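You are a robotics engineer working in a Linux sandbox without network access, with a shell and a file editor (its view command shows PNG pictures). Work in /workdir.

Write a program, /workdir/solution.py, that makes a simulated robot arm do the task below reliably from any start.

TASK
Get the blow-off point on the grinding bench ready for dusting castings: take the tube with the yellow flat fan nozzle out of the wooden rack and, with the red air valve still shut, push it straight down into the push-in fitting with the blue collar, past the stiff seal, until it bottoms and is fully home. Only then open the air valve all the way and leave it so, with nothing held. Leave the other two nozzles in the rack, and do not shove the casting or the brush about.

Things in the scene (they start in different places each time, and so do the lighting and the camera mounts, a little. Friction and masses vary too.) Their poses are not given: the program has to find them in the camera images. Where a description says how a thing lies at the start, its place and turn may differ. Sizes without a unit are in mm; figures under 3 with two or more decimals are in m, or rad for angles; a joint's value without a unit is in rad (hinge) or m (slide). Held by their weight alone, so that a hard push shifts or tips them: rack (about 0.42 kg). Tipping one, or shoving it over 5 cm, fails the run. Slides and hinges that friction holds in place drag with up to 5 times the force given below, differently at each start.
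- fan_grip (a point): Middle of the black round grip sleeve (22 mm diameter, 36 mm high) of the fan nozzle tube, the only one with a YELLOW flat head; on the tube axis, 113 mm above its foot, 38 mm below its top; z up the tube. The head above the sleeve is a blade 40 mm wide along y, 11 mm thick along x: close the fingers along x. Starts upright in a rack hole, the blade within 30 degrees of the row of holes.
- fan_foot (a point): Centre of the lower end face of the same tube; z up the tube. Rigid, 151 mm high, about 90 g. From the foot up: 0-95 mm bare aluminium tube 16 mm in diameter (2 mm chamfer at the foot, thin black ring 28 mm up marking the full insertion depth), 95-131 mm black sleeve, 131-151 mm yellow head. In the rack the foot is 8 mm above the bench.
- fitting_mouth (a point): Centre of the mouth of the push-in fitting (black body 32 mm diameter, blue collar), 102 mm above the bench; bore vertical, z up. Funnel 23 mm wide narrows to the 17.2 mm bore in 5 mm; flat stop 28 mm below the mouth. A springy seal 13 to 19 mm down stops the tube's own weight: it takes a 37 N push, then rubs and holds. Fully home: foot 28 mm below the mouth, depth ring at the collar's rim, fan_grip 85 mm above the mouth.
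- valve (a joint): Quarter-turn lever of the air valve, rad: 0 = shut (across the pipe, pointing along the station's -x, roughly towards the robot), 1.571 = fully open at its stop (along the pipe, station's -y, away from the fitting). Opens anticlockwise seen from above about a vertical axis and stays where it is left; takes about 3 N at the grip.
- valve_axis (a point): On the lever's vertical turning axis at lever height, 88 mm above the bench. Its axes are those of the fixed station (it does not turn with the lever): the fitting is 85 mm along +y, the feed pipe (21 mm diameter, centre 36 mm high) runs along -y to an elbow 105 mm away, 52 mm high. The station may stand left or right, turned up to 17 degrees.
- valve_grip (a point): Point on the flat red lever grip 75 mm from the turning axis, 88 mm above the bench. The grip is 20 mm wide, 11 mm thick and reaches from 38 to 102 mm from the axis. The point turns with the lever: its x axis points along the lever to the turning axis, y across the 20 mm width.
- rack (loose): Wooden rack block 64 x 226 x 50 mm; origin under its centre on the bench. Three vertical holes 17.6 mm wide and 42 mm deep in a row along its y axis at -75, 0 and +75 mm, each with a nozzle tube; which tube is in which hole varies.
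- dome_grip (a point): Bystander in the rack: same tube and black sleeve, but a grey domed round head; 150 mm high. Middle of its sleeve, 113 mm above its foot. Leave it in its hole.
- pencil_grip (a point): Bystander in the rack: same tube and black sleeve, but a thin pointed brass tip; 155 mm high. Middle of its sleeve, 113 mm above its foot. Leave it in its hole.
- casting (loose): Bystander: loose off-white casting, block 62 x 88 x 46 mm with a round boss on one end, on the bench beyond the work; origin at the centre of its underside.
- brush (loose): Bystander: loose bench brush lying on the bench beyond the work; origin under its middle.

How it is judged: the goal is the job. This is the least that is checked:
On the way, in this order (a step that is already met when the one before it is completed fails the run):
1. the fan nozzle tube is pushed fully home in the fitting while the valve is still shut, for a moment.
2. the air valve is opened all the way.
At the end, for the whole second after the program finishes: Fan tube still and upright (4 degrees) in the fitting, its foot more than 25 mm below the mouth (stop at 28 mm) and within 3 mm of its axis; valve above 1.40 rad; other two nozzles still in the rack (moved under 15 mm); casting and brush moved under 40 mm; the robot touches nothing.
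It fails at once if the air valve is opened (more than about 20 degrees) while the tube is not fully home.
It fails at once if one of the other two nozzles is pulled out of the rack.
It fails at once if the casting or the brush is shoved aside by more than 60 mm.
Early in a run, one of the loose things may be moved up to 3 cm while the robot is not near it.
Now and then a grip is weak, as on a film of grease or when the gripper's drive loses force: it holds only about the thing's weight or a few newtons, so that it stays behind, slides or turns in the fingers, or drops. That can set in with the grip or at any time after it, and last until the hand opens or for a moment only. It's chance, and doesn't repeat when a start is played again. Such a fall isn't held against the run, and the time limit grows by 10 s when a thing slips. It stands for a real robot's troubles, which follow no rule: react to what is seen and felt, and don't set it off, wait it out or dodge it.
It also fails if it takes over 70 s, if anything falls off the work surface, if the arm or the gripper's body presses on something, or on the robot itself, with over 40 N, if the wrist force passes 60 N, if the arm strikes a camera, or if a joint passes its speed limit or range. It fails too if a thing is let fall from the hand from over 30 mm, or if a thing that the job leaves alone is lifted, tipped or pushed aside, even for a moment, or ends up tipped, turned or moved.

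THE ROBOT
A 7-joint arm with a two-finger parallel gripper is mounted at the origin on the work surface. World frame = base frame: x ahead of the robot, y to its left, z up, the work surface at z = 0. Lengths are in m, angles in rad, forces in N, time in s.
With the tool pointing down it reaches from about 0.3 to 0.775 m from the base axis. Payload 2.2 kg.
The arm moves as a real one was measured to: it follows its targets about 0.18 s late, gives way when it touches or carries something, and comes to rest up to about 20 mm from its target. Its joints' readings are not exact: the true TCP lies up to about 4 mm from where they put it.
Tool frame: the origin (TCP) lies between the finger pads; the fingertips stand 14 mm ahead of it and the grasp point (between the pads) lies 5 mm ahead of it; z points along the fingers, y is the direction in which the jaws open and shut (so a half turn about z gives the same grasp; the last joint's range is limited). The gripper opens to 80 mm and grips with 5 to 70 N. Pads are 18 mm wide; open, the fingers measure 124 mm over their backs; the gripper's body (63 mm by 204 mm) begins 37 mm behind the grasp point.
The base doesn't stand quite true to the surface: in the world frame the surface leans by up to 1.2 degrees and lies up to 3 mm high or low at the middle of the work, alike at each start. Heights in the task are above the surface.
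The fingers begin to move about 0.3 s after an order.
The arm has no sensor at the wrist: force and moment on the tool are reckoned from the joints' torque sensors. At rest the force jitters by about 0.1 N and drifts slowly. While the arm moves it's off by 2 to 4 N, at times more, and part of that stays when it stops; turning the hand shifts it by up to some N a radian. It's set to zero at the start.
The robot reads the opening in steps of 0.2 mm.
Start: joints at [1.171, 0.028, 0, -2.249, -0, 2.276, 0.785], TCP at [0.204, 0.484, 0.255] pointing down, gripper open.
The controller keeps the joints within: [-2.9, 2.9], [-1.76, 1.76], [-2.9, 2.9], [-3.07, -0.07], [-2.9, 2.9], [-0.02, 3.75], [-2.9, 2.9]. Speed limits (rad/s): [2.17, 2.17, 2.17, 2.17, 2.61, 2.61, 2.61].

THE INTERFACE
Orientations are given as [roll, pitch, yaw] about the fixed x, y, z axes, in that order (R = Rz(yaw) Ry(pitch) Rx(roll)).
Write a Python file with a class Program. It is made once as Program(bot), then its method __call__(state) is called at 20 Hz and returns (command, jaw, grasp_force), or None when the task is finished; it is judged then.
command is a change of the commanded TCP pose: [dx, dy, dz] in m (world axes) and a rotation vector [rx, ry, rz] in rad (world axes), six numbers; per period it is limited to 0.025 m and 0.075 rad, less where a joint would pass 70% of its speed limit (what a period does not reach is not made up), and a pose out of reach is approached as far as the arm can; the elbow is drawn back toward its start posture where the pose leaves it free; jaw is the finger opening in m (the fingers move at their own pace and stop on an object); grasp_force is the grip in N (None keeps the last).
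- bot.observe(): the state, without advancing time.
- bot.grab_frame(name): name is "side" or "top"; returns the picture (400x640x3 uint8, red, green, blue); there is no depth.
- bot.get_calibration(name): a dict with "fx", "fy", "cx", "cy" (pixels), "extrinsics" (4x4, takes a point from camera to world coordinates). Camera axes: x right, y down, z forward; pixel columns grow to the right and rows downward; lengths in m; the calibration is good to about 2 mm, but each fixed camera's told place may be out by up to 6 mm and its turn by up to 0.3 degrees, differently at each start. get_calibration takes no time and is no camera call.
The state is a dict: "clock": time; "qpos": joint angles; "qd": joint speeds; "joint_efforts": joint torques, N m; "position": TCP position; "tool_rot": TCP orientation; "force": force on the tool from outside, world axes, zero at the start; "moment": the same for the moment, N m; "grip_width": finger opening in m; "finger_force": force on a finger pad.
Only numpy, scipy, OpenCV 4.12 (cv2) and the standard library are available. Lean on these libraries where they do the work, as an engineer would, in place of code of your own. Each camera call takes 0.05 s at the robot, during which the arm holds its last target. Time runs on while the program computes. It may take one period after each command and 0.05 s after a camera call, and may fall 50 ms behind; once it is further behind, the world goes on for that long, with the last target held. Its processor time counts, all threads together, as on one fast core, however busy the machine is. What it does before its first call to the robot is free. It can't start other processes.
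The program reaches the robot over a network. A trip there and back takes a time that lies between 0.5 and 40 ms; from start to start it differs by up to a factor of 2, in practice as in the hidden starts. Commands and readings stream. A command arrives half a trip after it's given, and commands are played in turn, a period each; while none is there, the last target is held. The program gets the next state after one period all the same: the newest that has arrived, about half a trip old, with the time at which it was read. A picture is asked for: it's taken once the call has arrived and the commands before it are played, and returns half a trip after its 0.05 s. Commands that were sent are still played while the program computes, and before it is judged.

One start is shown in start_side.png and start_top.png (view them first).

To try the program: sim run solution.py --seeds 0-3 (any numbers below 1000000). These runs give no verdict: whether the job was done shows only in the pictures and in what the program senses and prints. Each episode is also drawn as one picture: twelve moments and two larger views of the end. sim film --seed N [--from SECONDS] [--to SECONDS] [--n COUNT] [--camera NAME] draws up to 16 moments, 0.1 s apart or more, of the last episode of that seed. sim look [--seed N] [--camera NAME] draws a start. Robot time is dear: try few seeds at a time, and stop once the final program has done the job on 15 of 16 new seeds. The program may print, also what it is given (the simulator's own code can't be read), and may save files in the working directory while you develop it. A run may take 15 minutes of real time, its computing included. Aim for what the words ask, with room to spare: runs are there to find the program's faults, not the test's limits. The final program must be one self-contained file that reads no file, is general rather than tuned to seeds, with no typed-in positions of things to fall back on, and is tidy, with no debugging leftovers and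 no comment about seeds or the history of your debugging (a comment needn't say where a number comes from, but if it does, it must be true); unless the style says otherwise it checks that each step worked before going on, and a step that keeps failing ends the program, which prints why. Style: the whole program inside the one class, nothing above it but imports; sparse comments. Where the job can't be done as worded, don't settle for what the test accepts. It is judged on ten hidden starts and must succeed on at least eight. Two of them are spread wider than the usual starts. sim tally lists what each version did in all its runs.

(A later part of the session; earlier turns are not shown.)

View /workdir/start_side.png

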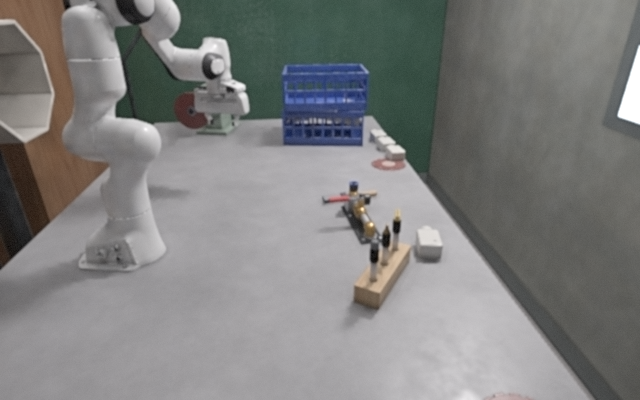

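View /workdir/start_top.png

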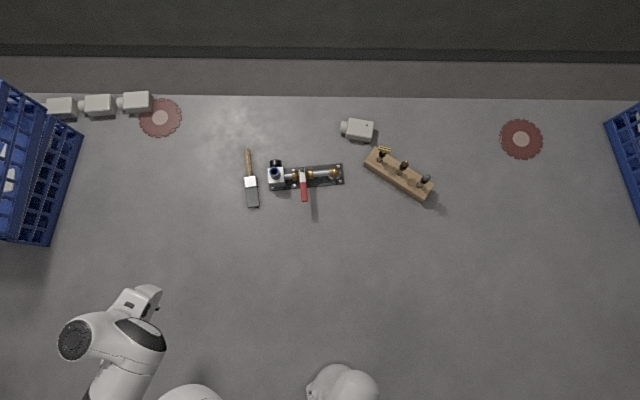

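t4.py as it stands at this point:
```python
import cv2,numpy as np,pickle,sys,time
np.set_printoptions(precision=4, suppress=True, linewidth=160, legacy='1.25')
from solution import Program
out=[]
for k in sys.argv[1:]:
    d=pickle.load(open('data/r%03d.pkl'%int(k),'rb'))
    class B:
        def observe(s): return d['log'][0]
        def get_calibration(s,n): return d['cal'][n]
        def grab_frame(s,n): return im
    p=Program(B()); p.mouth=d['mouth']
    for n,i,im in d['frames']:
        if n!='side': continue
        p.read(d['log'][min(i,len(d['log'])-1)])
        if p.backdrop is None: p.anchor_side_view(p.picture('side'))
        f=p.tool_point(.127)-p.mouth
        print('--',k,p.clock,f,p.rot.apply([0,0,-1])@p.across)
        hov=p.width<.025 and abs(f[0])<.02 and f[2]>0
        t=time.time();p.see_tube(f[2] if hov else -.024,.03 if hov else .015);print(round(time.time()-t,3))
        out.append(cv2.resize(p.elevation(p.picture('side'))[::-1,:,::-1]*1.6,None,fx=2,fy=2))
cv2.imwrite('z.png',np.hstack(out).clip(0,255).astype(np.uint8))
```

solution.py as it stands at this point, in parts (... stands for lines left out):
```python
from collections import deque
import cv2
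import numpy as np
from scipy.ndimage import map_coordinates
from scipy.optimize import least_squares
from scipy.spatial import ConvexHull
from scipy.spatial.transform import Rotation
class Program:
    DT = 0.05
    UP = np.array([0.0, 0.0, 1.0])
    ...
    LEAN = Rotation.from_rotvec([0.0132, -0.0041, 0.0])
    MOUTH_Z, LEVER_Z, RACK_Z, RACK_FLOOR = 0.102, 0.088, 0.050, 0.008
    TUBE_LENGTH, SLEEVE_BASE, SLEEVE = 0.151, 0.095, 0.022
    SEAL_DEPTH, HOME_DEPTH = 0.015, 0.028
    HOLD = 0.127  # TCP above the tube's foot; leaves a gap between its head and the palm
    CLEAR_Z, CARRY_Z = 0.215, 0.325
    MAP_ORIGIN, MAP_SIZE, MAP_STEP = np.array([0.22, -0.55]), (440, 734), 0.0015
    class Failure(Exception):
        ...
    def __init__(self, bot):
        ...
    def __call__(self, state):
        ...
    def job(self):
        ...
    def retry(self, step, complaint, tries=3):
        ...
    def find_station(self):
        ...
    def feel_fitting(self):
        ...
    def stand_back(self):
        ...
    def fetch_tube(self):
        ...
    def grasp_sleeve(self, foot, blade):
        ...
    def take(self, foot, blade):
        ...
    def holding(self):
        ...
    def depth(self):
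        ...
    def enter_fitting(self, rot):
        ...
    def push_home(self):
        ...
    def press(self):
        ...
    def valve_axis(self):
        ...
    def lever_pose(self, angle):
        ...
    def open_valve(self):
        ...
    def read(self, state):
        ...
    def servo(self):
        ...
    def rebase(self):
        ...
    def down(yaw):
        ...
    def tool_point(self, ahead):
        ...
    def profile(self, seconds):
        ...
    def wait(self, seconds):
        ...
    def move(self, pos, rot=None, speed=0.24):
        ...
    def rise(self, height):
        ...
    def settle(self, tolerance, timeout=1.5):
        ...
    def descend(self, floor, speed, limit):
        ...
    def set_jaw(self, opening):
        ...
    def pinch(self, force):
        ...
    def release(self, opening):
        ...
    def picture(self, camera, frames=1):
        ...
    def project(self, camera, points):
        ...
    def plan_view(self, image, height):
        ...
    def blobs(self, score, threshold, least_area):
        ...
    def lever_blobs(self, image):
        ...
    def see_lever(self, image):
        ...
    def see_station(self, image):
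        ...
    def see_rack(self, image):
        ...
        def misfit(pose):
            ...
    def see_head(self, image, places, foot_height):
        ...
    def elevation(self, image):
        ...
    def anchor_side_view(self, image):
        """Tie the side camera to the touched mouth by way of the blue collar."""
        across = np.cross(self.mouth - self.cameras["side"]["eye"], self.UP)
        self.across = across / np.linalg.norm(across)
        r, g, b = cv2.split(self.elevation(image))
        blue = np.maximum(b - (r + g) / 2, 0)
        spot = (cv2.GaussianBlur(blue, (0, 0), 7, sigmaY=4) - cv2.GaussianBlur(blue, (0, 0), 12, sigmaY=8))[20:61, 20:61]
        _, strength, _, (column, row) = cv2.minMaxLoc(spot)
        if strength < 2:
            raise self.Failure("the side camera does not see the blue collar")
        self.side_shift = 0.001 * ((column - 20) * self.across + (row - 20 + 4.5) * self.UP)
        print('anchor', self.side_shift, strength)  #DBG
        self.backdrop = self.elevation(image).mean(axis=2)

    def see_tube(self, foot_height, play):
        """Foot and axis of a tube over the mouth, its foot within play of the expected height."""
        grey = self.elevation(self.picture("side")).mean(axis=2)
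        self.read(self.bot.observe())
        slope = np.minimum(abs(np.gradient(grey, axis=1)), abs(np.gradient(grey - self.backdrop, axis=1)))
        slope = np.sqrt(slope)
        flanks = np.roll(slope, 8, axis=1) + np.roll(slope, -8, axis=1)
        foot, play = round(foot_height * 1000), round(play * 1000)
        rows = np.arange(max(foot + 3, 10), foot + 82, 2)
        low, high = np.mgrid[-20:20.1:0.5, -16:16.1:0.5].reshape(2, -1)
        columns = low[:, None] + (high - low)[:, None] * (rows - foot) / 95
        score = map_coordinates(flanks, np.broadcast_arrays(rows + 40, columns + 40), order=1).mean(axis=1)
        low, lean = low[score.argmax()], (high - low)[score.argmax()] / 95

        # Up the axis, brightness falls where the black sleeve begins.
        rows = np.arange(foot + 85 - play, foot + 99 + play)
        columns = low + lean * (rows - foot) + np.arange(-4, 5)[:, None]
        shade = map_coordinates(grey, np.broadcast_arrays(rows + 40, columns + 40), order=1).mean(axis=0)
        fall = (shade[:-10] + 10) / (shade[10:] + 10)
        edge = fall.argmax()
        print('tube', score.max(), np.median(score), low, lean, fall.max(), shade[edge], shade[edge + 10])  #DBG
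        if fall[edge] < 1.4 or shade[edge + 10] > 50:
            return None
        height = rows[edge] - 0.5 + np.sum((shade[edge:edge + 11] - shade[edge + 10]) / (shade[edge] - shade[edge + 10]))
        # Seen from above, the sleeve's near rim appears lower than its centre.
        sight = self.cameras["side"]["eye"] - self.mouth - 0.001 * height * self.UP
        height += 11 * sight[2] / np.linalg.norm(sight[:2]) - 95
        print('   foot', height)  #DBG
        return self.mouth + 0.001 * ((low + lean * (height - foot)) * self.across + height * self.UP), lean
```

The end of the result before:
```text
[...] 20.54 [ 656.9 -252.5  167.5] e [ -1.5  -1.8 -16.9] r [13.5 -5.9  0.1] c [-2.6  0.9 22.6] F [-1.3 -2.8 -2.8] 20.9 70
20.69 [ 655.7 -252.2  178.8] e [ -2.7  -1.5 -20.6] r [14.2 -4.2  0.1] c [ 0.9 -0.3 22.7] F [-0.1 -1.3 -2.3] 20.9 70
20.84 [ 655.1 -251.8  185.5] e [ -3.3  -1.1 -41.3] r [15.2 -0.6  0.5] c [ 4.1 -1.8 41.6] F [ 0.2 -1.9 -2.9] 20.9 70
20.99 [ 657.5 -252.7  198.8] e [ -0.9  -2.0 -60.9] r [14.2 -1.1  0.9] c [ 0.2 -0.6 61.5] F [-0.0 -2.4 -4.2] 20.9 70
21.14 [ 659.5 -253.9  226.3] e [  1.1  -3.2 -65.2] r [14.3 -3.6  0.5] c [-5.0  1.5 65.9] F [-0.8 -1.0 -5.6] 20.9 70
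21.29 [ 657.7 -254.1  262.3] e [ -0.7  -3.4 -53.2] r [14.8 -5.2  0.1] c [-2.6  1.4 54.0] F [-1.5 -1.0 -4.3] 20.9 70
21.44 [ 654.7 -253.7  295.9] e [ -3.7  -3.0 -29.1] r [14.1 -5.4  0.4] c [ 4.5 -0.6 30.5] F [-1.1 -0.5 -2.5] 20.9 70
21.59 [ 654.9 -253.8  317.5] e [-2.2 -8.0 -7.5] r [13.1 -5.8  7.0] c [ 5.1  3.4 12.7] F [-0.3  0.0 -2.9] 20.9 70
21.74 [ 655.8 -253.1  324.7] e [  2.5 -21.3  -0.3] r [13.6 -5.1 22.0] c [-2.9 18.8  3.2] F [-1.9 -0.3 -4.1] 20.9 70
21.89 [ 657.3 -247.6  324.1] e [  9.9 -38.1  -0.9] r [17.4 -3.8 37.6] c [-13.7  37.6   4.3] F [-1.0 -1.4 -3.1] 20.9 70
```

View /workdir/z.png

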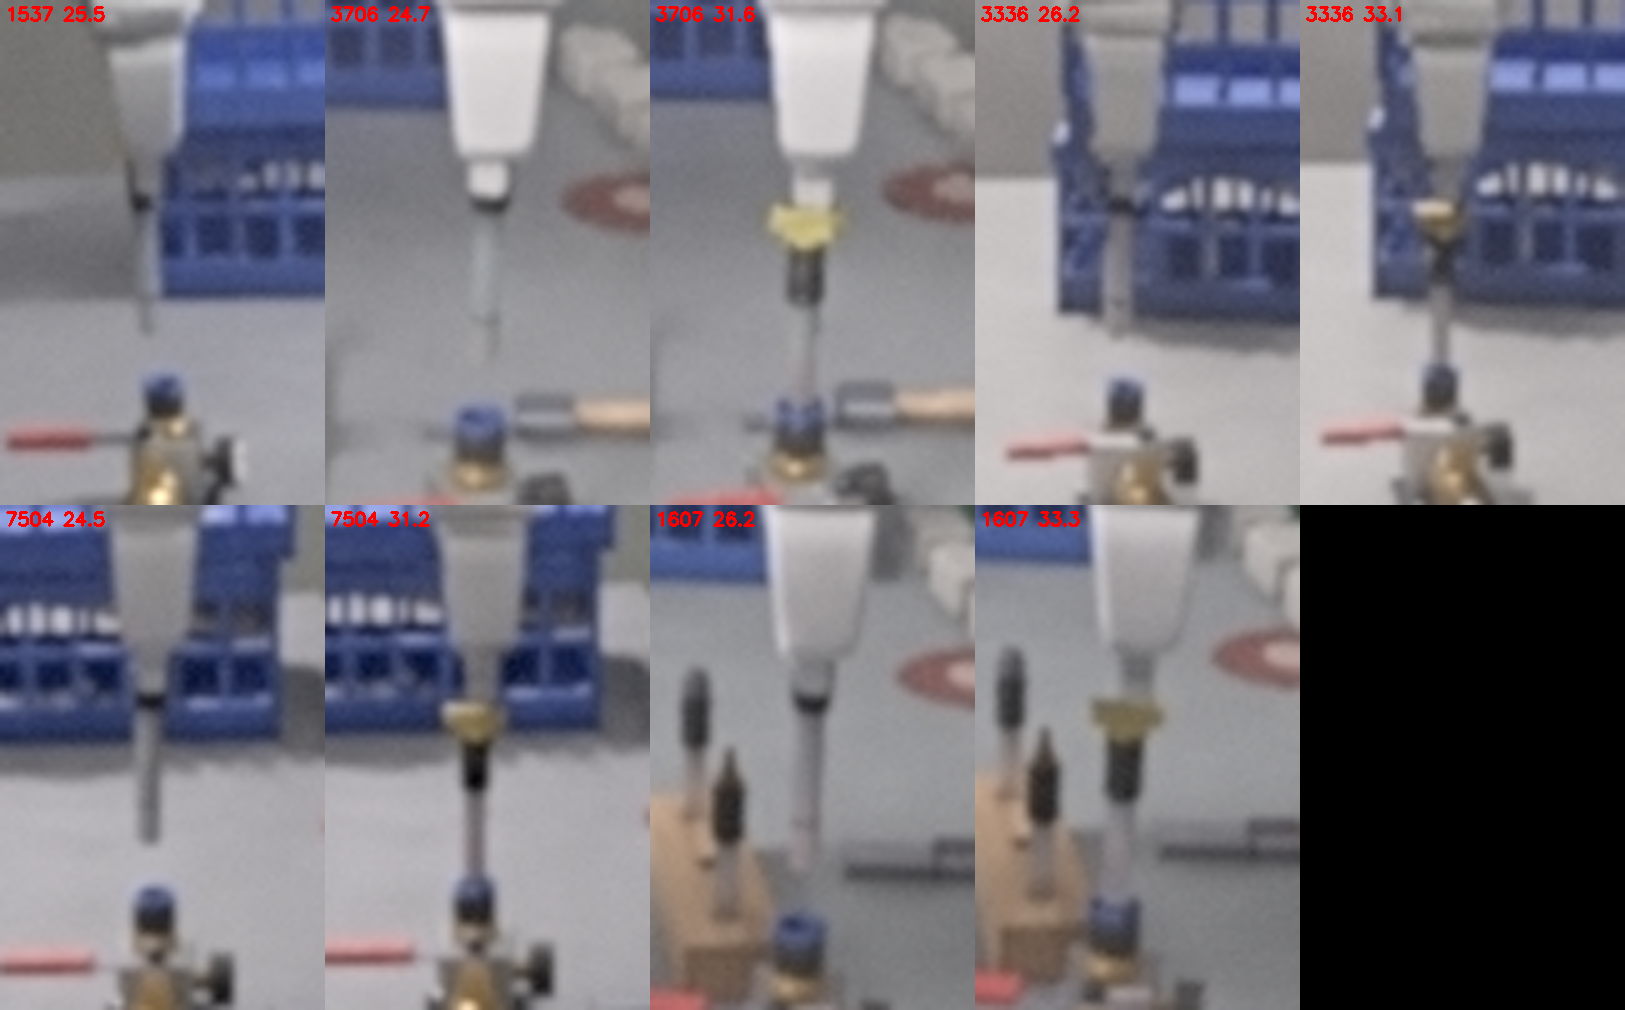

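```bash
cd /workdir; cat > t6.py <<'E'
import cv2,numpy as np,pickle,sys,time
from scipy import ndimage,optimize
np.set_printoptions(precision=1, suppress=True, linewidth=160, legacy='1.25')
from solution import Program
a,b=np.meshgrid(np.arange(-19,19.1,1)*1e-3,np.arange(-4,4.1,1)*1e-3)
tm=-np.exp(-.5*(b/.0015)**2)/(1+np.exp((abs(a)-.0155)/.0008)); tm-=tm.mean(); tm/=np.linalg.norm(tm)
out=[]
for k in sys.argv[1:]:
    d=pickle.load(open('data/r%03d.pkl'%int(k),'rb'))
    class B:
        def observe(s): return d['log'][0]
        def get_calibration(s,n): return d['cal'][n]
        def grab_frame(s,n): return im
    p=Program(B()); tops=[f[2] for f in d['frames'] if f[0]=='top']
    im=tops[0]; r0=p.see_rack(p.picture('top'))
    im=(tops[2]*.5+tops[3]*.5); I=p.picture('top'); p.rack=p.see_rack(I); hole,ang=p.see_head(I,p.rack['holes'],.008)
    L=I.mean(2)
    def cost(q):
        c,s=np.cos(q[2]),np.sin(q[2]); uv=p.project('top',np.stack([q[0]+c*a-s*b,q[1]+s*a+c*b,0*a+.159],-1))
        v=ndimage.map_coordinates(L,[uv[...,1],uv[...,0]],order=1); v-=v.mean(); return -(v*tm).sum()/np.linalg.norm(v)
    best=min(([hole[0]+dx,hole[1]+dy,ang+t] for dx in np.arange(-6,7,1)*1e-3 for dy in np.arange(-6,7,1)*1e-3 for t in (-.1,0,.1)),key=cost)
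    r=optimize.minimize(cost,best,method='Nelder-Mead',options=dict(initial_simplex=np.vstack([best,best+np.diag([.001,.001,.05])]),xatol=1e-4,fatol=1e-3))
    print(k,'slot-hole',(r.x[:2]-hole)*1e3,round(r.x[2]-ang,2),round(r.fun,2),'rack moved',(p.rack['holes'][1]-r0['holes'][1])*1e3,hole*1e3)
    st=p.see_station(p.picture('top') if 0 else tops[0].astype(np.float32))
    col=[]
    for P,pts in ((np.r_[hole,.1],[np.r_[hole,.05],np.r_[hole,.159],np.r_[r.x[:2],.159]]),(st[0],[st[0]])):
        c=p.project('top',P).round(); t=cv2.resize(cv2.getRectSubPix(tops[0 if len(pts)==1 else 2][:,:,::-1].copy(),(27,27),tuple(c)),None,fx=8,fy=8,interpolation=cv2.INTER_CUBIC)
        for Q,cc in zip(pts,((0,0,255),(0,0,255),(255,0,0))): cv2.circle(t,tuple(((p.project('top',Q)-c+13.5)*8).astype(int).tolist()),2,cc,-1)
        col.append(t)
    out.append(np.vstack(col))
cv2.imwrite('z.png',np.hstack(out))
E
python3 t6.py 0 1 2 1607 7504 8640 1537 3706 3336 | grep slot
```

View /workdir/z.png

```text
0 slot-hole [-1.2  1.6] 0.02 -0.78 rack moved [-0.   0.2] [594.2 208.3]
1 slot-hole [0.2 1.2] 0.0 -0.81 rack moved [-0.  -0.1] [651.9 276.7]
2 slot-hole [0.8 0.8] 0.02 -0.81 rack moved [0.  0.1] [ 413.6 -222.4]
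1607 slot-hole [ 0.2 -0.1] 0.0 -0.6 rack moved [-0.2 -0.7] [576.4 158.9]
7504 slot-hole [-0.9  2.2] 0.01 -0.71 rack moved [ 0. -0.] [ 602.8 -135.1]
8640 slot-hole [-1.7  0. ] 0.03 -0.62 rack moved [ 0.6 -0.5] [594.5 204.5]
1537 slot-hole [-0.6  1.4] -0.02 -0.77 rack moved [-0.1  0.1] [ 608.3 -268.2]
3706 slot-hole [-1.4 -1. ] 0.05 -0.78 rack moved [-0.5 -1.3] [492.6 182. ]
3336 slot-hole [0.2 1.9] -0.01 -0.64 rack moved [-0.2  0.1] [ 664.  -246.9]
```

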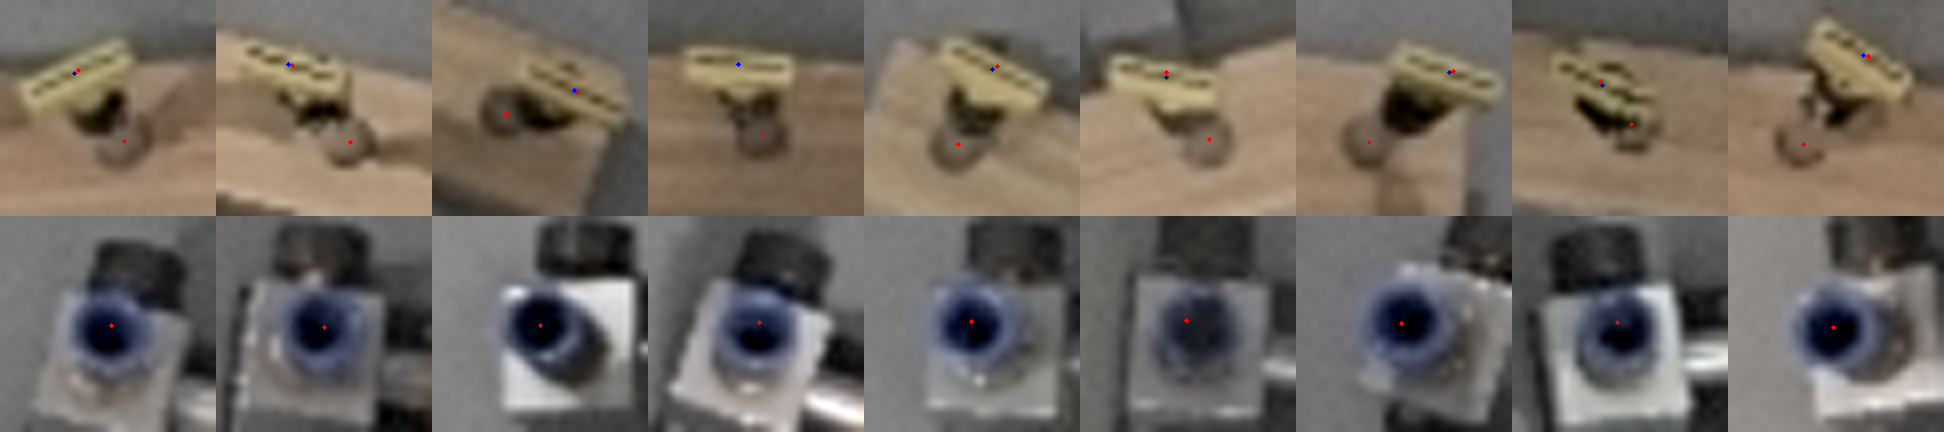

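```bash
cd /workdir; cat > ed.py <<'E'
s=open('solution.py').read()
def rep(a,b):
    global s
    assert s.count(a)==1,(a,s.count(a)); s=s.replace(a,b)
def span(a,b,t):
    global s
    i=s.index(a); j=s.index(b,i) if b else len(s); s=s[:i]+t+s[j:]
def save(): open('solution.py','w').write(s)
E
cat > edit4.py <<'E'
from ed import *
rep("self.backdrop = self.elevation(image).mean(axis=2)","self.backdrop = self.elevation(image)")
span("    def see_tube",None,'''    def see_tube(self, foot_height, play):
        """Foot and lean of a tube over the mouth, its foot within play of the expected height."""
        view = self.elevation(self.picture("side", 2))
        self.read(self.bot.observe())
        edges = [np.linalg.norm(cv2.blur(np.gradient(picture, axis=1), (1, 9)), axis=2)
                 for picture in (view, view - self.backdrop)]
        edges = np.sqrt(np.minimum(*edges))
        change = np.sqrt(np.linalg.norm(cv2.blur(view - self.backdrop, (3, 9)), axis=2))
        beside = np.maximum(np.roll(change, 14, axis=1), np.roll(change, -14, axis=1))
        stripe = np.roll(edges, 8, axis=1) + np.roll(edges, -8, axis=1) + cv2.blur(change, (11, 1)) - beside

        foot, play = round(foot_height * 1000), round(play * 1000)
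        rows = np.arange(max(foot + 8, 10), foot + 98, 2)
        span = 18 if foot > 0 else 1
        low, lean = np.mgrid[-span:span + 0.1:0.5, -0.2:0.201:0.01].reshape(2, -1)
        columns = low[:, None] + lean[:, None] * (rows - foot)
        score = map_coordinates(stripe, np.broadcast_arrays(rows + 40, columns + 40), order=1).mean(axis=1)
        best = np.argmax(score - 6 * abs(lean))
        low, lean = low[best], lean[best]

        # Up the axis, brightness falls where the black sleeve begins.
        rows = np.arange(foot + 85 - play, foot + 99 + play)
        columns = low + lean * (rows - foot) + np.arange(-5, 6)[:, None]
        shade = map_coordinates(view.mean(axis=2), np.broadcast_arrays(rows + 40, columns + 40), order=1).mean(axis=0)
        fall = (shade[:-10] + 10) / (shade[10:] + 10)
        edge = fall.argmax()
        print('tube', score.max(), np.median(score), low, lean, fall.max(), shade[edge], shade[edge + 10])  #DBG
        if score[best] < 1.5 or fall[edge] < 1.18:
            return None
        step = shade[edge:edge + 11]
        height = rows[edge] - 0.5 + np.sum((step - step[-1]) / (step[0] - step[-1]))
        # Seen from above, the sleeve's near rim appears lower than its centre.
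        sight = self.cameras["side"]["eye"] - self.mouth - 0.001 * height * self.UP
        height += 11 * sight[2] / np.linalg.norm(sight[:2]) - 1000 * self.SLEEVE_BASE
        print('   foot', height)  #DBG
        return self.mouth + 0.001 * ((low + lean * (height - foot)) * self.across + height * self.UP), lean
''')
save()
E
python3 edit4.py; python3 - <<'E'
s=open('/workdir/t4.py').read()
s=s.replace("if p.backdrop is None: p.anchor_side_view(p.picture('side'))","if p.backdrop is None: p.anchor_side_view(p.picture('side')); continue")
s=s.replace("f[2] if hov else -.024,.03 if hov else .015",".025 if hov else -.02,.02 if hov else .012").replace(";print(round(time.time()-t,3))","")
s=s.replace("out.append(cv2.resize(p.elevation(p.picture('side'))[::-1,:,::-1]*1.6,None,fx=2,fy=2))","v=p.elevation(p.picture('side'));out.append(cv2.resize(np.vstack([(v-p.backdrop)+80,p.backdrop,v])[::-1,:,::-1]*1.6,None,fx=1.2,fy=1.2))")
open('/workdir/t4.py','w').write(s)
E
python3 t4.py 0 1 2 1607 7504 8640 1537 3706 3336| sed -E 's/([0-9]\.[0-9]{4})[0-9]+/\1/g' | tr '\n' ' ' | sed 's/-- /\n/g'
```

View /workdir/z.png

```text
anchor [-0.002   0.0004 -0.0005] 6.0806 
0 19.5917 [-0.0923  0.199  -0.1003] 9.0270e-05 tube 1.0177 0.8655 -1.0 0.0 1.0003 128.8430 128.7994 
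0 26.4 [0.0007 0.0016 0.0083] -0.0010 tube 12.2171 -0.2009 -1.0 0.0 2.3093 77.1020 27.7166    foot 14.1865 
0 33.4583 [ 0.0032 -0.0014 -0.0359] -0.0037 tube 10.6801 1.3156 1.0 0.0199 2.0211 82.8838 35.9563    foot -29.2001 
0 35.7167 [-0.0064  0.003   0.0172] -0.0013 tube 11.7370 1.2451 -1.0 0.0 3.5578 67.3877 11.7514    foot -25.6686 
0 46.025 [-0.3788 -0.247   0.0295] -0.0016 tube 11.6954 1.3512 -1.0 0.0 2.7116 77.0795 22.1132    foot -26.8717 anchor [ 0.003  -0.0003  0.0055] 6.0412 
1 23.4917 [0.0013 0.0008 0.0309] -0.0015 tube 12.0789 -0.3400 -7.0 0.0 1.7262 71.8356 37.4073    foot 36.0412 
1 32.15 [ 0.0148 -0.0006  0.0187] 0.0077 tube 8.9129 1.4741 1.0 0.0 2.1799 74.8946 28.9442    foot -28.6583 anchor [ 0.     -0.     -0.0115] 4.6869 
2 21.5667 [0.0068 0.0017 0.0227] -0.0089 tube 8.4236 0.3147 5.0 0.0 2.9433 48.1625 9.7608    foot 27.8325 
2 27.7333 [0.0103 0.0037 0.0083] 0.0044 tube 10.3326 3.4449 1.0 0.03 2.6869 60.5110 16.2424    foot -25.8024 anchor [-0.002   0.0003  0.0025] 6.7524 
1607 26.2083 [0.0015 0.0009 0.0346] -0.0041 tube 6.9397 1.0772 0.0 0.0 1.9740 85.8966 38.5798    foot 34.2964 
1607 33.2667 [0.0071 0.0006 0.024 ] -0.0047 tube 5.8827 0.6389 0.0 0.0 1.9238 84.8580 39.3065    foot -27.7700 anchor [-0.004   0.0005  0.0055] 6.3068 
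7504 24.4583 [ 0.0018 -0.0018  0.0342] -0.0049 tube 10.2322 0.6759 -3.0 0.0 2.3214 79.9505 28.7479    foot 35.4053 
7504 31.175 [ 0.007  -0.0008  0.0251] -0.0037 tube 14.1564 3.6473 1.0 0.0 2.8136 78.5827 21.4834    foot -25.3656 anchor [ 0.002  -0.0001  0.0055] 9.5121 
8640 24.3417 [ 0.0005 -0.0004  0.0341] -0.0031 tube 13.1156 0.6065 1.0 0.0 4.0730 72.1815 10.1766    foot 33.4610 
8640 31.1 [0.0059 0.0017 0.0246] -0.0037 tube 13.9914 2.8142 0.0 0.0199 3.6373 69.1553 11.7615    foot -26.4113 anchor [-0.007  -0.      0.0035] 6.2652 
1537 25.5083 [ 0.0015 -0.002   0.0346] -0.0026 tube 7.8830 0.6826 -7.0 0.0399 1.4917 78.2282 49.1457    foot 33.8865 anchor [ 0.001  -0.0002 -0.0035] 7.1016 
3706 24.6917 [ 0.0011 -0.0004  0.0335] -0.0017 tube 2.3477 1.0872 8.0 0.0 1.4892 91.6097 58.2269    foot 35.1452 
3706 31.6 [0.0044 0.0023 0.0252] -0.0030 tube 5.1343 1.5190 0.0 0.0 1.4744 97.6955 63.0412    foot -25.8335 
3706 31.6 [0.0044 0.0023 0.0252] -0.0030 tube 5.1667 1.2459 0.0 0.0 1.4945 101.2994 64.4677    foot -26.5419 
3706 31.6 [0.0044 0.0023 0.0252] -0.0030 tube 5.1599 1.2809 0.0 0.0 1.4750 100.3473 64.8101    foot -26.5795 anchor [-0.008   0.0001  0.0055] 4.1552 
3336 26.1917 [0.0019 0.0004 0.0359] -0.0060 tube 6.6380 0.6693 -5.0 0.0 1.6176 79.4961 45.3237    foot 34.8782 
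3336 33.15 [0.0084 0.001  0.025 ] -0.0036 tube 5.9477 2.5926 0.0 0.0 1.4445 86.0991 56.5254    foot -29.8573 
3336 33.15 [0.0084 0.001  0.025 ] -0.0036 tube 6.0159 2.6740 0.0 0.0 1.4503 85.0187 55.5139    foot -30.1510 
3336 33.15 [0.0084 0.001  0.025 ] -0.0036 tube 6.0210 2.6358 0.0 0.0 1.4601 85.2987 55.2660    foot -29.9513
```

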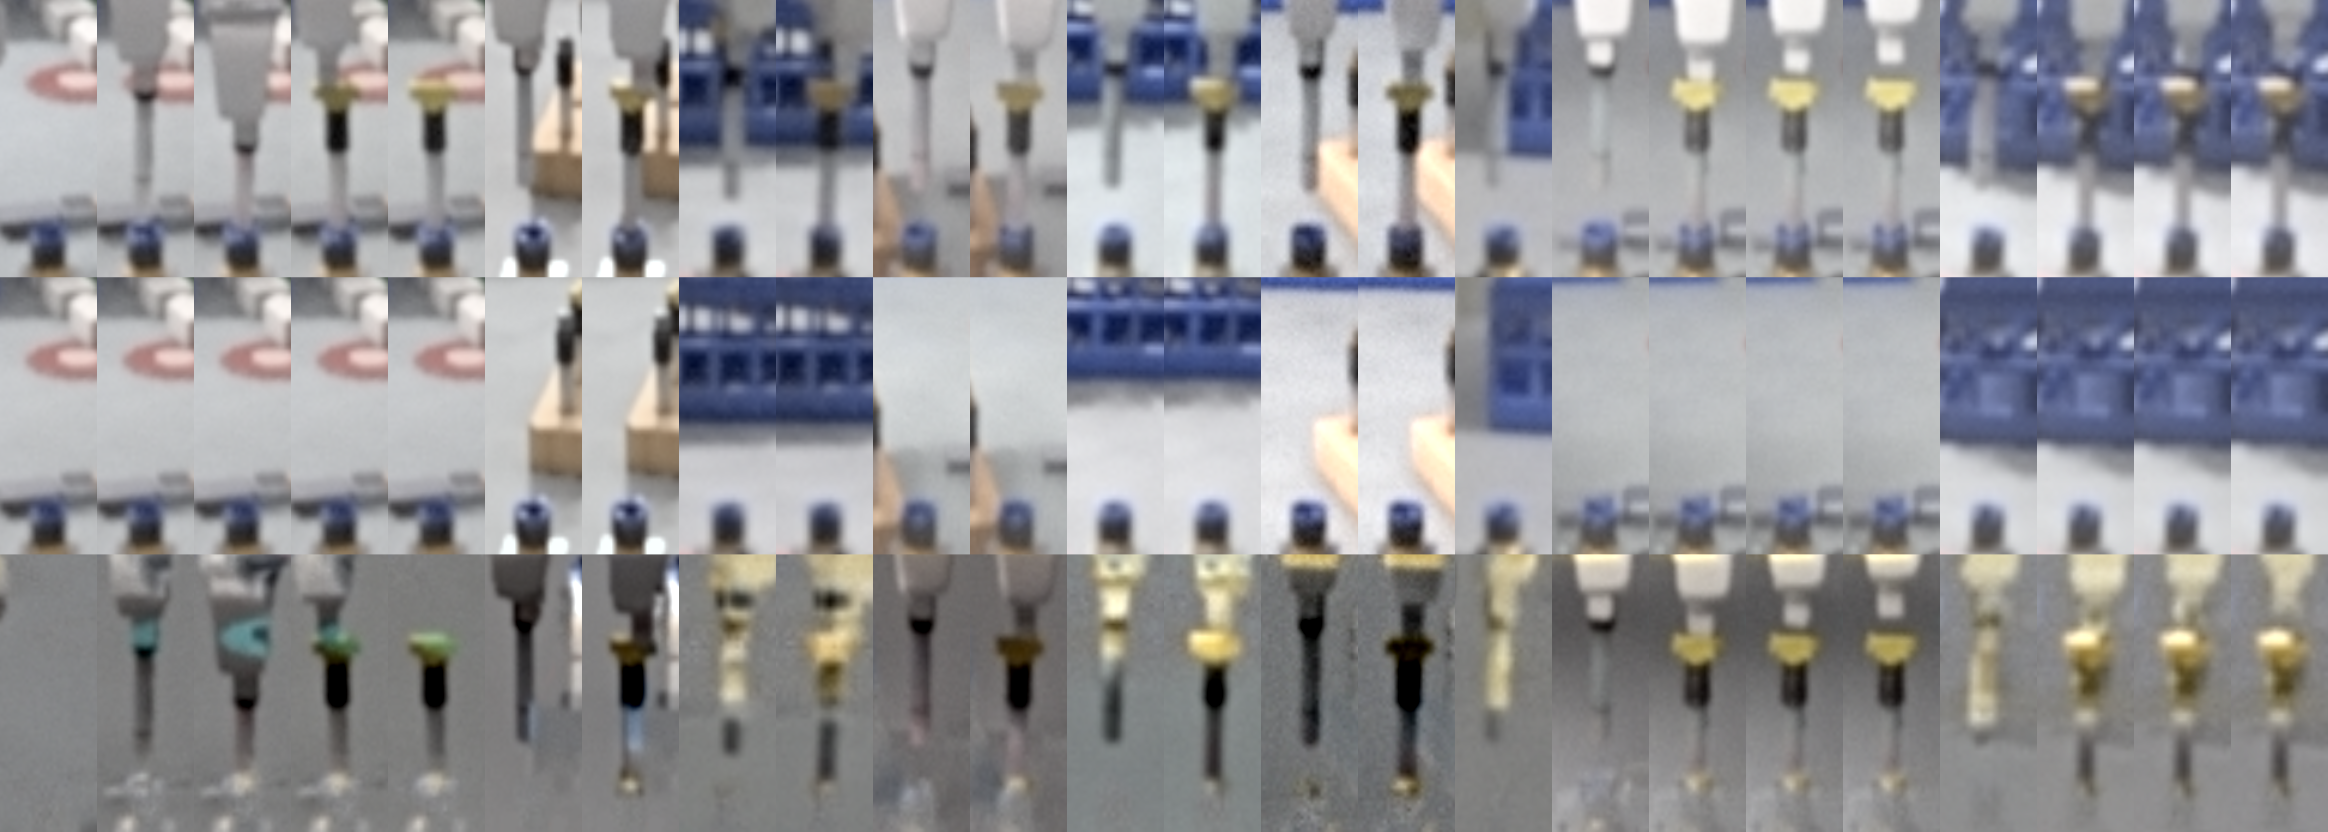

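```bash
cd /workdir; cat > edit5.py <<'E'
from ed import *
span("        rows = np.arange(max(foot + 8","        step = shade",'''        # Up the tube, brightness falls where the black sleeve begins.
        lowest = foot + 85 - play
        shade = cv2.GaussianBlur(view.mean(axis=2), (19, 1), 5)[40 + lowest:40 + foot + 99 + play]
        fall = np.log((shade[:-10] + 10) / (shade[10:] + 10))
        rows = np.arange(max(foot + 8, 10), foot + 98, 2)
        span = 18 if foot > 0 else 1
        low, lean = np.mgrid[-span:span + 0.1:0.5, -0.2:0.201:0.01].reshape(2, -1)
        columns = 40 + low[:, None] + lean[:, None] * (rows - foot)
        score = map_coordinates(stripe, np.broadcast_arrays(40 + rows, columns), order=1).mean(axis=1)
        score += 12 * map_coordinates(fall.max(axis=0), [columns[:, -1]], order=1) - 12 * abs(lean)
        best = score.argmax()
        low, lean, column = low[best], lean[best], round(columns[best, -1])
        edge = fall[:, column].argmax()
        print('tube', score.max(), low, lean, fall[edge, column])  #DBG
        if score[best] < 4 or fall[edge, column] < 0.15:
            return None
''')
rep("shade[edge:edge + 11]","shade[edge:edge + 11, column]"); rep("rows[edge] - 0.5","lowest + edge - 0.5")
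save()
E
python3 edit5.py; python3 t4.py 0 1 2 1607 7504 8640 1537 3706 3336| sed -E 's/([0-9]\.[0-9]{4})[0-9]+/\1/g' | tr '\n' ' ' | sed 's/-- /\n/g'; echo; python3 -c "
import pickle,numpy as np
np.set_printoptions(precision=2,suppress=True,linewidth=200)
d=pickle.load(open('data/r1537.pkl','rb'))
for s in d['log']:
    if 27.6<s['clock']<28.4 or 29.4<s['clock']<30.3 or 38.2<s['clock']<39.1: print(round(s['clock'],2),s['position']*1e3,s['force'],s['moment'],s['grip_width'])
"; sim film --seed 7 --from 26 --to 41 --n 4 --camera side
```

View /workdir/pics/film_14_7.png

```text
anchor [-0.002   0.0004 -0.0005] 6.0806 
0 19.5917 [-0.0923  0.199  -0.1003] 9.0270e-05 tube 0.9193 -1.0 0.0 -0.0004 
0 26.4 [0.0007 0.0016 0.0083] -0.0010 tube 21.1013 0.0 0.0 0.7591    foot 14.3461 
0 33.4583 [ 0.0032 -0.0014 -0.0359] -0.0037 tube 17.7683 1.0 0.0199 0.6135    foot -29.1107 
0 35.7167 [-0.0064  0.003   0.0172] -0.0013 tube 24.6231 -1.0 0.0 1.0797    foot -26.0561 
0 46.025 [-0.3788 -0.247   0.0295] -0.0016 tube 22.1744 -1.0 0.0 0.8755    foot -26.7463 anchor [ 0.003  -0.0003  0.0055] 6.0412 
1 23.4917 [0.0013 0.0008 0.0309] -0.0015 tube 17.8432 -7.0 -0.0100 0.4910    foot 36.7988 
1 32.15 [ 0.0148 -0.0006  0.0187] 0.0077 tube 17.1363 1.0 0.0 0.6852    foot -28.5392 anchor [ 0.     -0.     -0.0115] 4.6869 
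2 21.5667 [0.0068 0.0017 0.0227] -0.0089 tube 19.5925 4.0 0.0 0.9514    foot 26.6468 
2 27.7333 [0.0103 0.0037 0.0083] 0.0044 tube 21.2291 1.0 0.0199 0.9424    foot -25.7652 anchor [-0.002   0.0003  0.0025] 6.7524 
1607 26.2083 [0.0015 0.0009 0.0346] -0.0041 tube 14.3012 0.0 0.0 0.6134    foot 34.6079 
1607 33.2667 [0.0071 0.0006 0.024 ] -0.0047 tube 13.1406 1.0 0.0 0.6089    foot -27.5663 anchor [-0.004   0.0005  0.0055] 6.3068 
7504 24.4583 [ 0.0018 -0.0018  0.0342] -0.0049 tube 19.7313 -2.0 0.0 0.7964    foot 35.3756 
7504 31.175 [ 0.007  -0.0008  0.0251] -0.0037 tube 24.3208 1.0 0.0 0.8567    foot -25.3430 anchor [ 0.002  -0.0001  0.0055] 9.5121 
8640 24.3417 [ 0.0005 -0.0004  0.0341] -0.0031 tube 27.1676 1.0 0.0 1.1709    foot 33.9311 
8640 31.1 [0.0059 0.0017 0.0246] -0.0037 tube 27.0110 1.0 0.0 1.0973    foot -26.8368 anchor [-0.007  -0.      0.0035] 6.2652 
1537 25.5083 [ 0.0015 -0.002   0.0346] -0.0026 tube 12.0448 -5.0 0.0 0.4088    foot 33.9261 anchor [ 0.001  -0.0002 -0.0035] 7.1016 
3706 24.6917 [ 0.0011 -0.0004  0.0335] -0.0017 tube 8.1075 2.0 0.0 0.5044    foot 34.7251 
3706 31.6 [0.0044 0.0023 0.0252] -0.0030 tube 9.7749 0.0 0.0 0.3867    foot -25.6870 
3706 31.6 [0.0044 0.0023 0.0252] -0.0030 tube 9.9538 0.0 0.0 0.3989    foot -26.3468 
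3706 31.6 [0.0044 0.0023 0.0252] -0.0030 tube 9.8173 0.0 0.0 0.3881    foot -26.3935 anchor [-0.008   0.0001  0.0055] 4.1552 
3336 26.1917 [0.0019 0.0004 0.0359] -0.0060 tube 12.1195 -5.0 0.0 0.4577    foot 34.8893 
3336 33.15 [0.0084 0.001  0.025 ] -0.0036 tube 10.0100 0.0 0.0 0.3428    foot -29.8444 
3336 33.15 [0.0084 0.001  0.025 ] -0.0036 tube 10.1024 0.0 0.0 0.3480    foot -30.6993 
3336 33.15 [0.0084 0.001  0.025 ] -0.0036 tube 10.1585 0.0 0.0 0.3485    foot -29.9495 
27.62 [424.25 408.65 237.9 ] [ 0.49 -2.94 -0.29] [-0.3  -0.1  -0.17] 0.020884
27.68 [423.77 408.28 236.89] [ 0.4  -3.51 -0.39] [-0.38 -0.09 -0.19] 0.020884
27.73 [423.64 408.27 235.82] [ 0.52 -3.65 -0.17] [-0.39 -0.12 -0.2 ] 0.020884
27.77 [423.91 408.63 234.66] [ 0.1  -4.36 -0.05] [-0.47 -0.07 -0.21] 0.020884
27.82 [424.49 409.26 233.36] [ 0.06 -4.72  1.2 ] [-0.5  -0.08 -0.23] 0.020884
27.88 [425.39 409.66 233.02] [-1.02 -6.68  4.43] [-1.1   0.25 -0.18] 0.020884
27.93 [425.88 409.41 233.04] [-1.36 -5.82  3.87] [-0.8   0.37 -0.17] 0.020884
27.98 [426.02 409.34 232.98] [-1.28 -5.8   4.74] [-0.81  0.37 -0.18] 0.020884
28.02 [425.98 409.37 232.92] [-1.3  -6.01  5.58] [-0.87  0.36 -0.18] 0.020884
28.07 [425.94 409.4  232.88] [-1.39 -6.29  6.48] [-0.91  0.36 -0.18] 0.020884
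28.12 [425.95 409.41 232.98] [-1.53 -6.08  4.6 ] [-0.89  0.37 -0.17] 0.020884
28.18 [425.99 409.39 233.06] [-1.53 -5.84  3.69] [-0.84  0.37 -0.18] 0.020884
28.23 [426.03 409.37 233.13] [-1.1  -4.99  2.1 ] [-0.6   0.24 -0.17] 0.020884
28.27 [425.99 409.43 233.24] [-0.61 -4.62  0.97] [-0.5   0.08 -0.2 ] 0.020884
28.32 [425.98 409.48 233.37] [-0.33 -4.56  0.06] [-0.49 -0.01 -0.21] 0.020884
28.38 [426.09 409.51 233.6 ] [-0.42 -4.64 -0.41] [-0.52  0.01 -0.2 ] 0.020884
29.43 [430.46 410.26 241.81] [ 0.65 -2.14 -1.05] [-0.26 -0.09 -0.13] 0.020884
29.48 [430.48 410.23 241.79] [ 0.64 -2.11 -1.  ] [-0.26 -0.09 -0.12] 0.020884
29.52 [430.49 410.18 241.67] [ 0.68 -1.97 -0.8 ] [-0.24 -0.08 -0.13] 0.020884
29.57 [430.51 410.17 241.33] [ 0.42 -2.17 -0.63] [-0.26 -0.08 -0.12] 0.020884
29.62 [430.58 410.24 240.61] [-0.   -2.22 -0.05] [-0.22 -0.03 -0.11] 0.020884
29.68 [430.67 410.36 239.44] [-0.52 -2.25 -0.39] [-0.26  0.03 -0.07] 0.020884
29.73 [430.76 410.49 237.82] [-0.47 -2.44 -0.41] [-0.26  0.03 -0.09] 0.020884
29.77 [430.83 410.59 235.88] [-0.96 -2.54  0.15] [-0.25  0.05 -0.09] 0.020884
29.82 [430.85 410.63 233.78] [-0.69 -2.31 -0.18] [-0.23  0.02 -0.08] 0.020884
29.88 [431.16 410.78 232.51] [-1.11 -3.6   5.8 ] [-0.58  0.17 -0.05] 0.020884
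29.93 [431.57 410.62 232.59] [-1.56 -3.65  4.56] [-0.47  0.3  -0.06] 0.020884
29.98 [431.73 410.52 232.6 ] [-1.65 -3.29  4.01] [-0.41  0.33 -0.05] 0.020884
30.02 [431.73 410.53 232.62] [-1.68 -3.43  3.88] [-0.46  0.31 -0.06] 0.020884
30.07 [431.71 410.58 232.74] [-1.65 -3.34  2.67] [-0.49  0.33 -0.06] 0.020884
30.12 [431.67 410.66 232.9 ] [-1.92 -3.27  1.28] [-0.52  0.34 -0.04] 0.020884
30.18 [431.6  410.77 233.06] [-1.68 -2.76  0.26] [-0.34  0.22 -0.04] 0.020884
30.23 [431.49 410.93 233.24] [-1.36 -2.32 -0.62] [-0.27  0.15 -0.05] 0.020884
30.27 [431.34 411.14 233.49] [-1.4  -2.8  -0.98] [-0.33  0.15 -0.07] 0.020884
38.23 [436.07 410.55 238.61] [ 0.07 -1.92 -0.34] [-0.21 -0.05 -0.1 ] 0.020884
38.27 [435.52 410.03 237.49] [ 0.27 -1.66 -0.36] [-0.17 -0.08 -0.1 ] 0.020884
38.33 [435.33 409.84 236.6 ] [ 0.16 -1.62 -0.15] [-0.15 -0.06 -0.09] 0.020884
38.38 [435.41 409.9  235.9 ] [-0.37 -1.95 -0.04] [-0.19 -0.03 -0.07] 0.020884
38.42 [435.62 410.09 235.35] [-0.63 -2.35 -0.11] [-0.24  0.01 -0.08] 0.020884
38.48 [435.8  410.25 234.85] [-0.41 -2.71  0.07] [-0.26 -0.02 -0.11] 0.020884
38.52 [435.79 410.25 234.34] [-0.42 -2.62 -0.11] [-0.28 -0.   -0.1 ] 0.020884
38.58 [435.58 410.04 233.75] [-0.61 -2.54 -0.14] [-0.26  0.01 -0.1 ] 0.020884
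38.62 [435.26 409.74 233.04] [-0.08 -2.03  0.72] [-0.14 -0.06 -0.11] 0.020884
38.67 [435.25 409.73 232.68] [ 0.23 -2.17  2.62] [-0.2  -0.06 -0.11] 0.020884
38.73 [435.3  409.77 232.66] [ 0.22 -2.41  2.91] [-0.25 -0.05 -0.12] 0.020884
38.77 [435.38 409.83 232.59] [ 0.26 -2.78  3.99] [-0.34 -0.05 -0.12] 0.020884
38.83 [435.52 409.89 232.53] [ 0.02 -2.85  4.38] [-0.34 -0.01 -0.11] 0.020884
38.88 [435.57 409.85 232.6 ] [-0.16 -2.81  3.38] [-0.33  0.03 -0.12] 0.020884
38.92 [435.6  409.86 232.74] [-0.   -2.58  2.25] [-0.32  0.01 -0.1 ] 0.020884
38.98 [435.62 409.88 232.93] [-0.03 -2.52  0.94] [-0.35  0.03 -0.1 ] 0.020884
39.02 [435.65 409.9  233.15] [ 0.22 -2.29 -0.11] [-0.29 -0.   -0.12] 0.020884
39.08 [435.68 409.93 233.4 ] [ 0.43 -1.98 -0.79] [-0.23 -0.06 -0.12] 0.020884
picture: /workdir/pics/part_1_7.png
```

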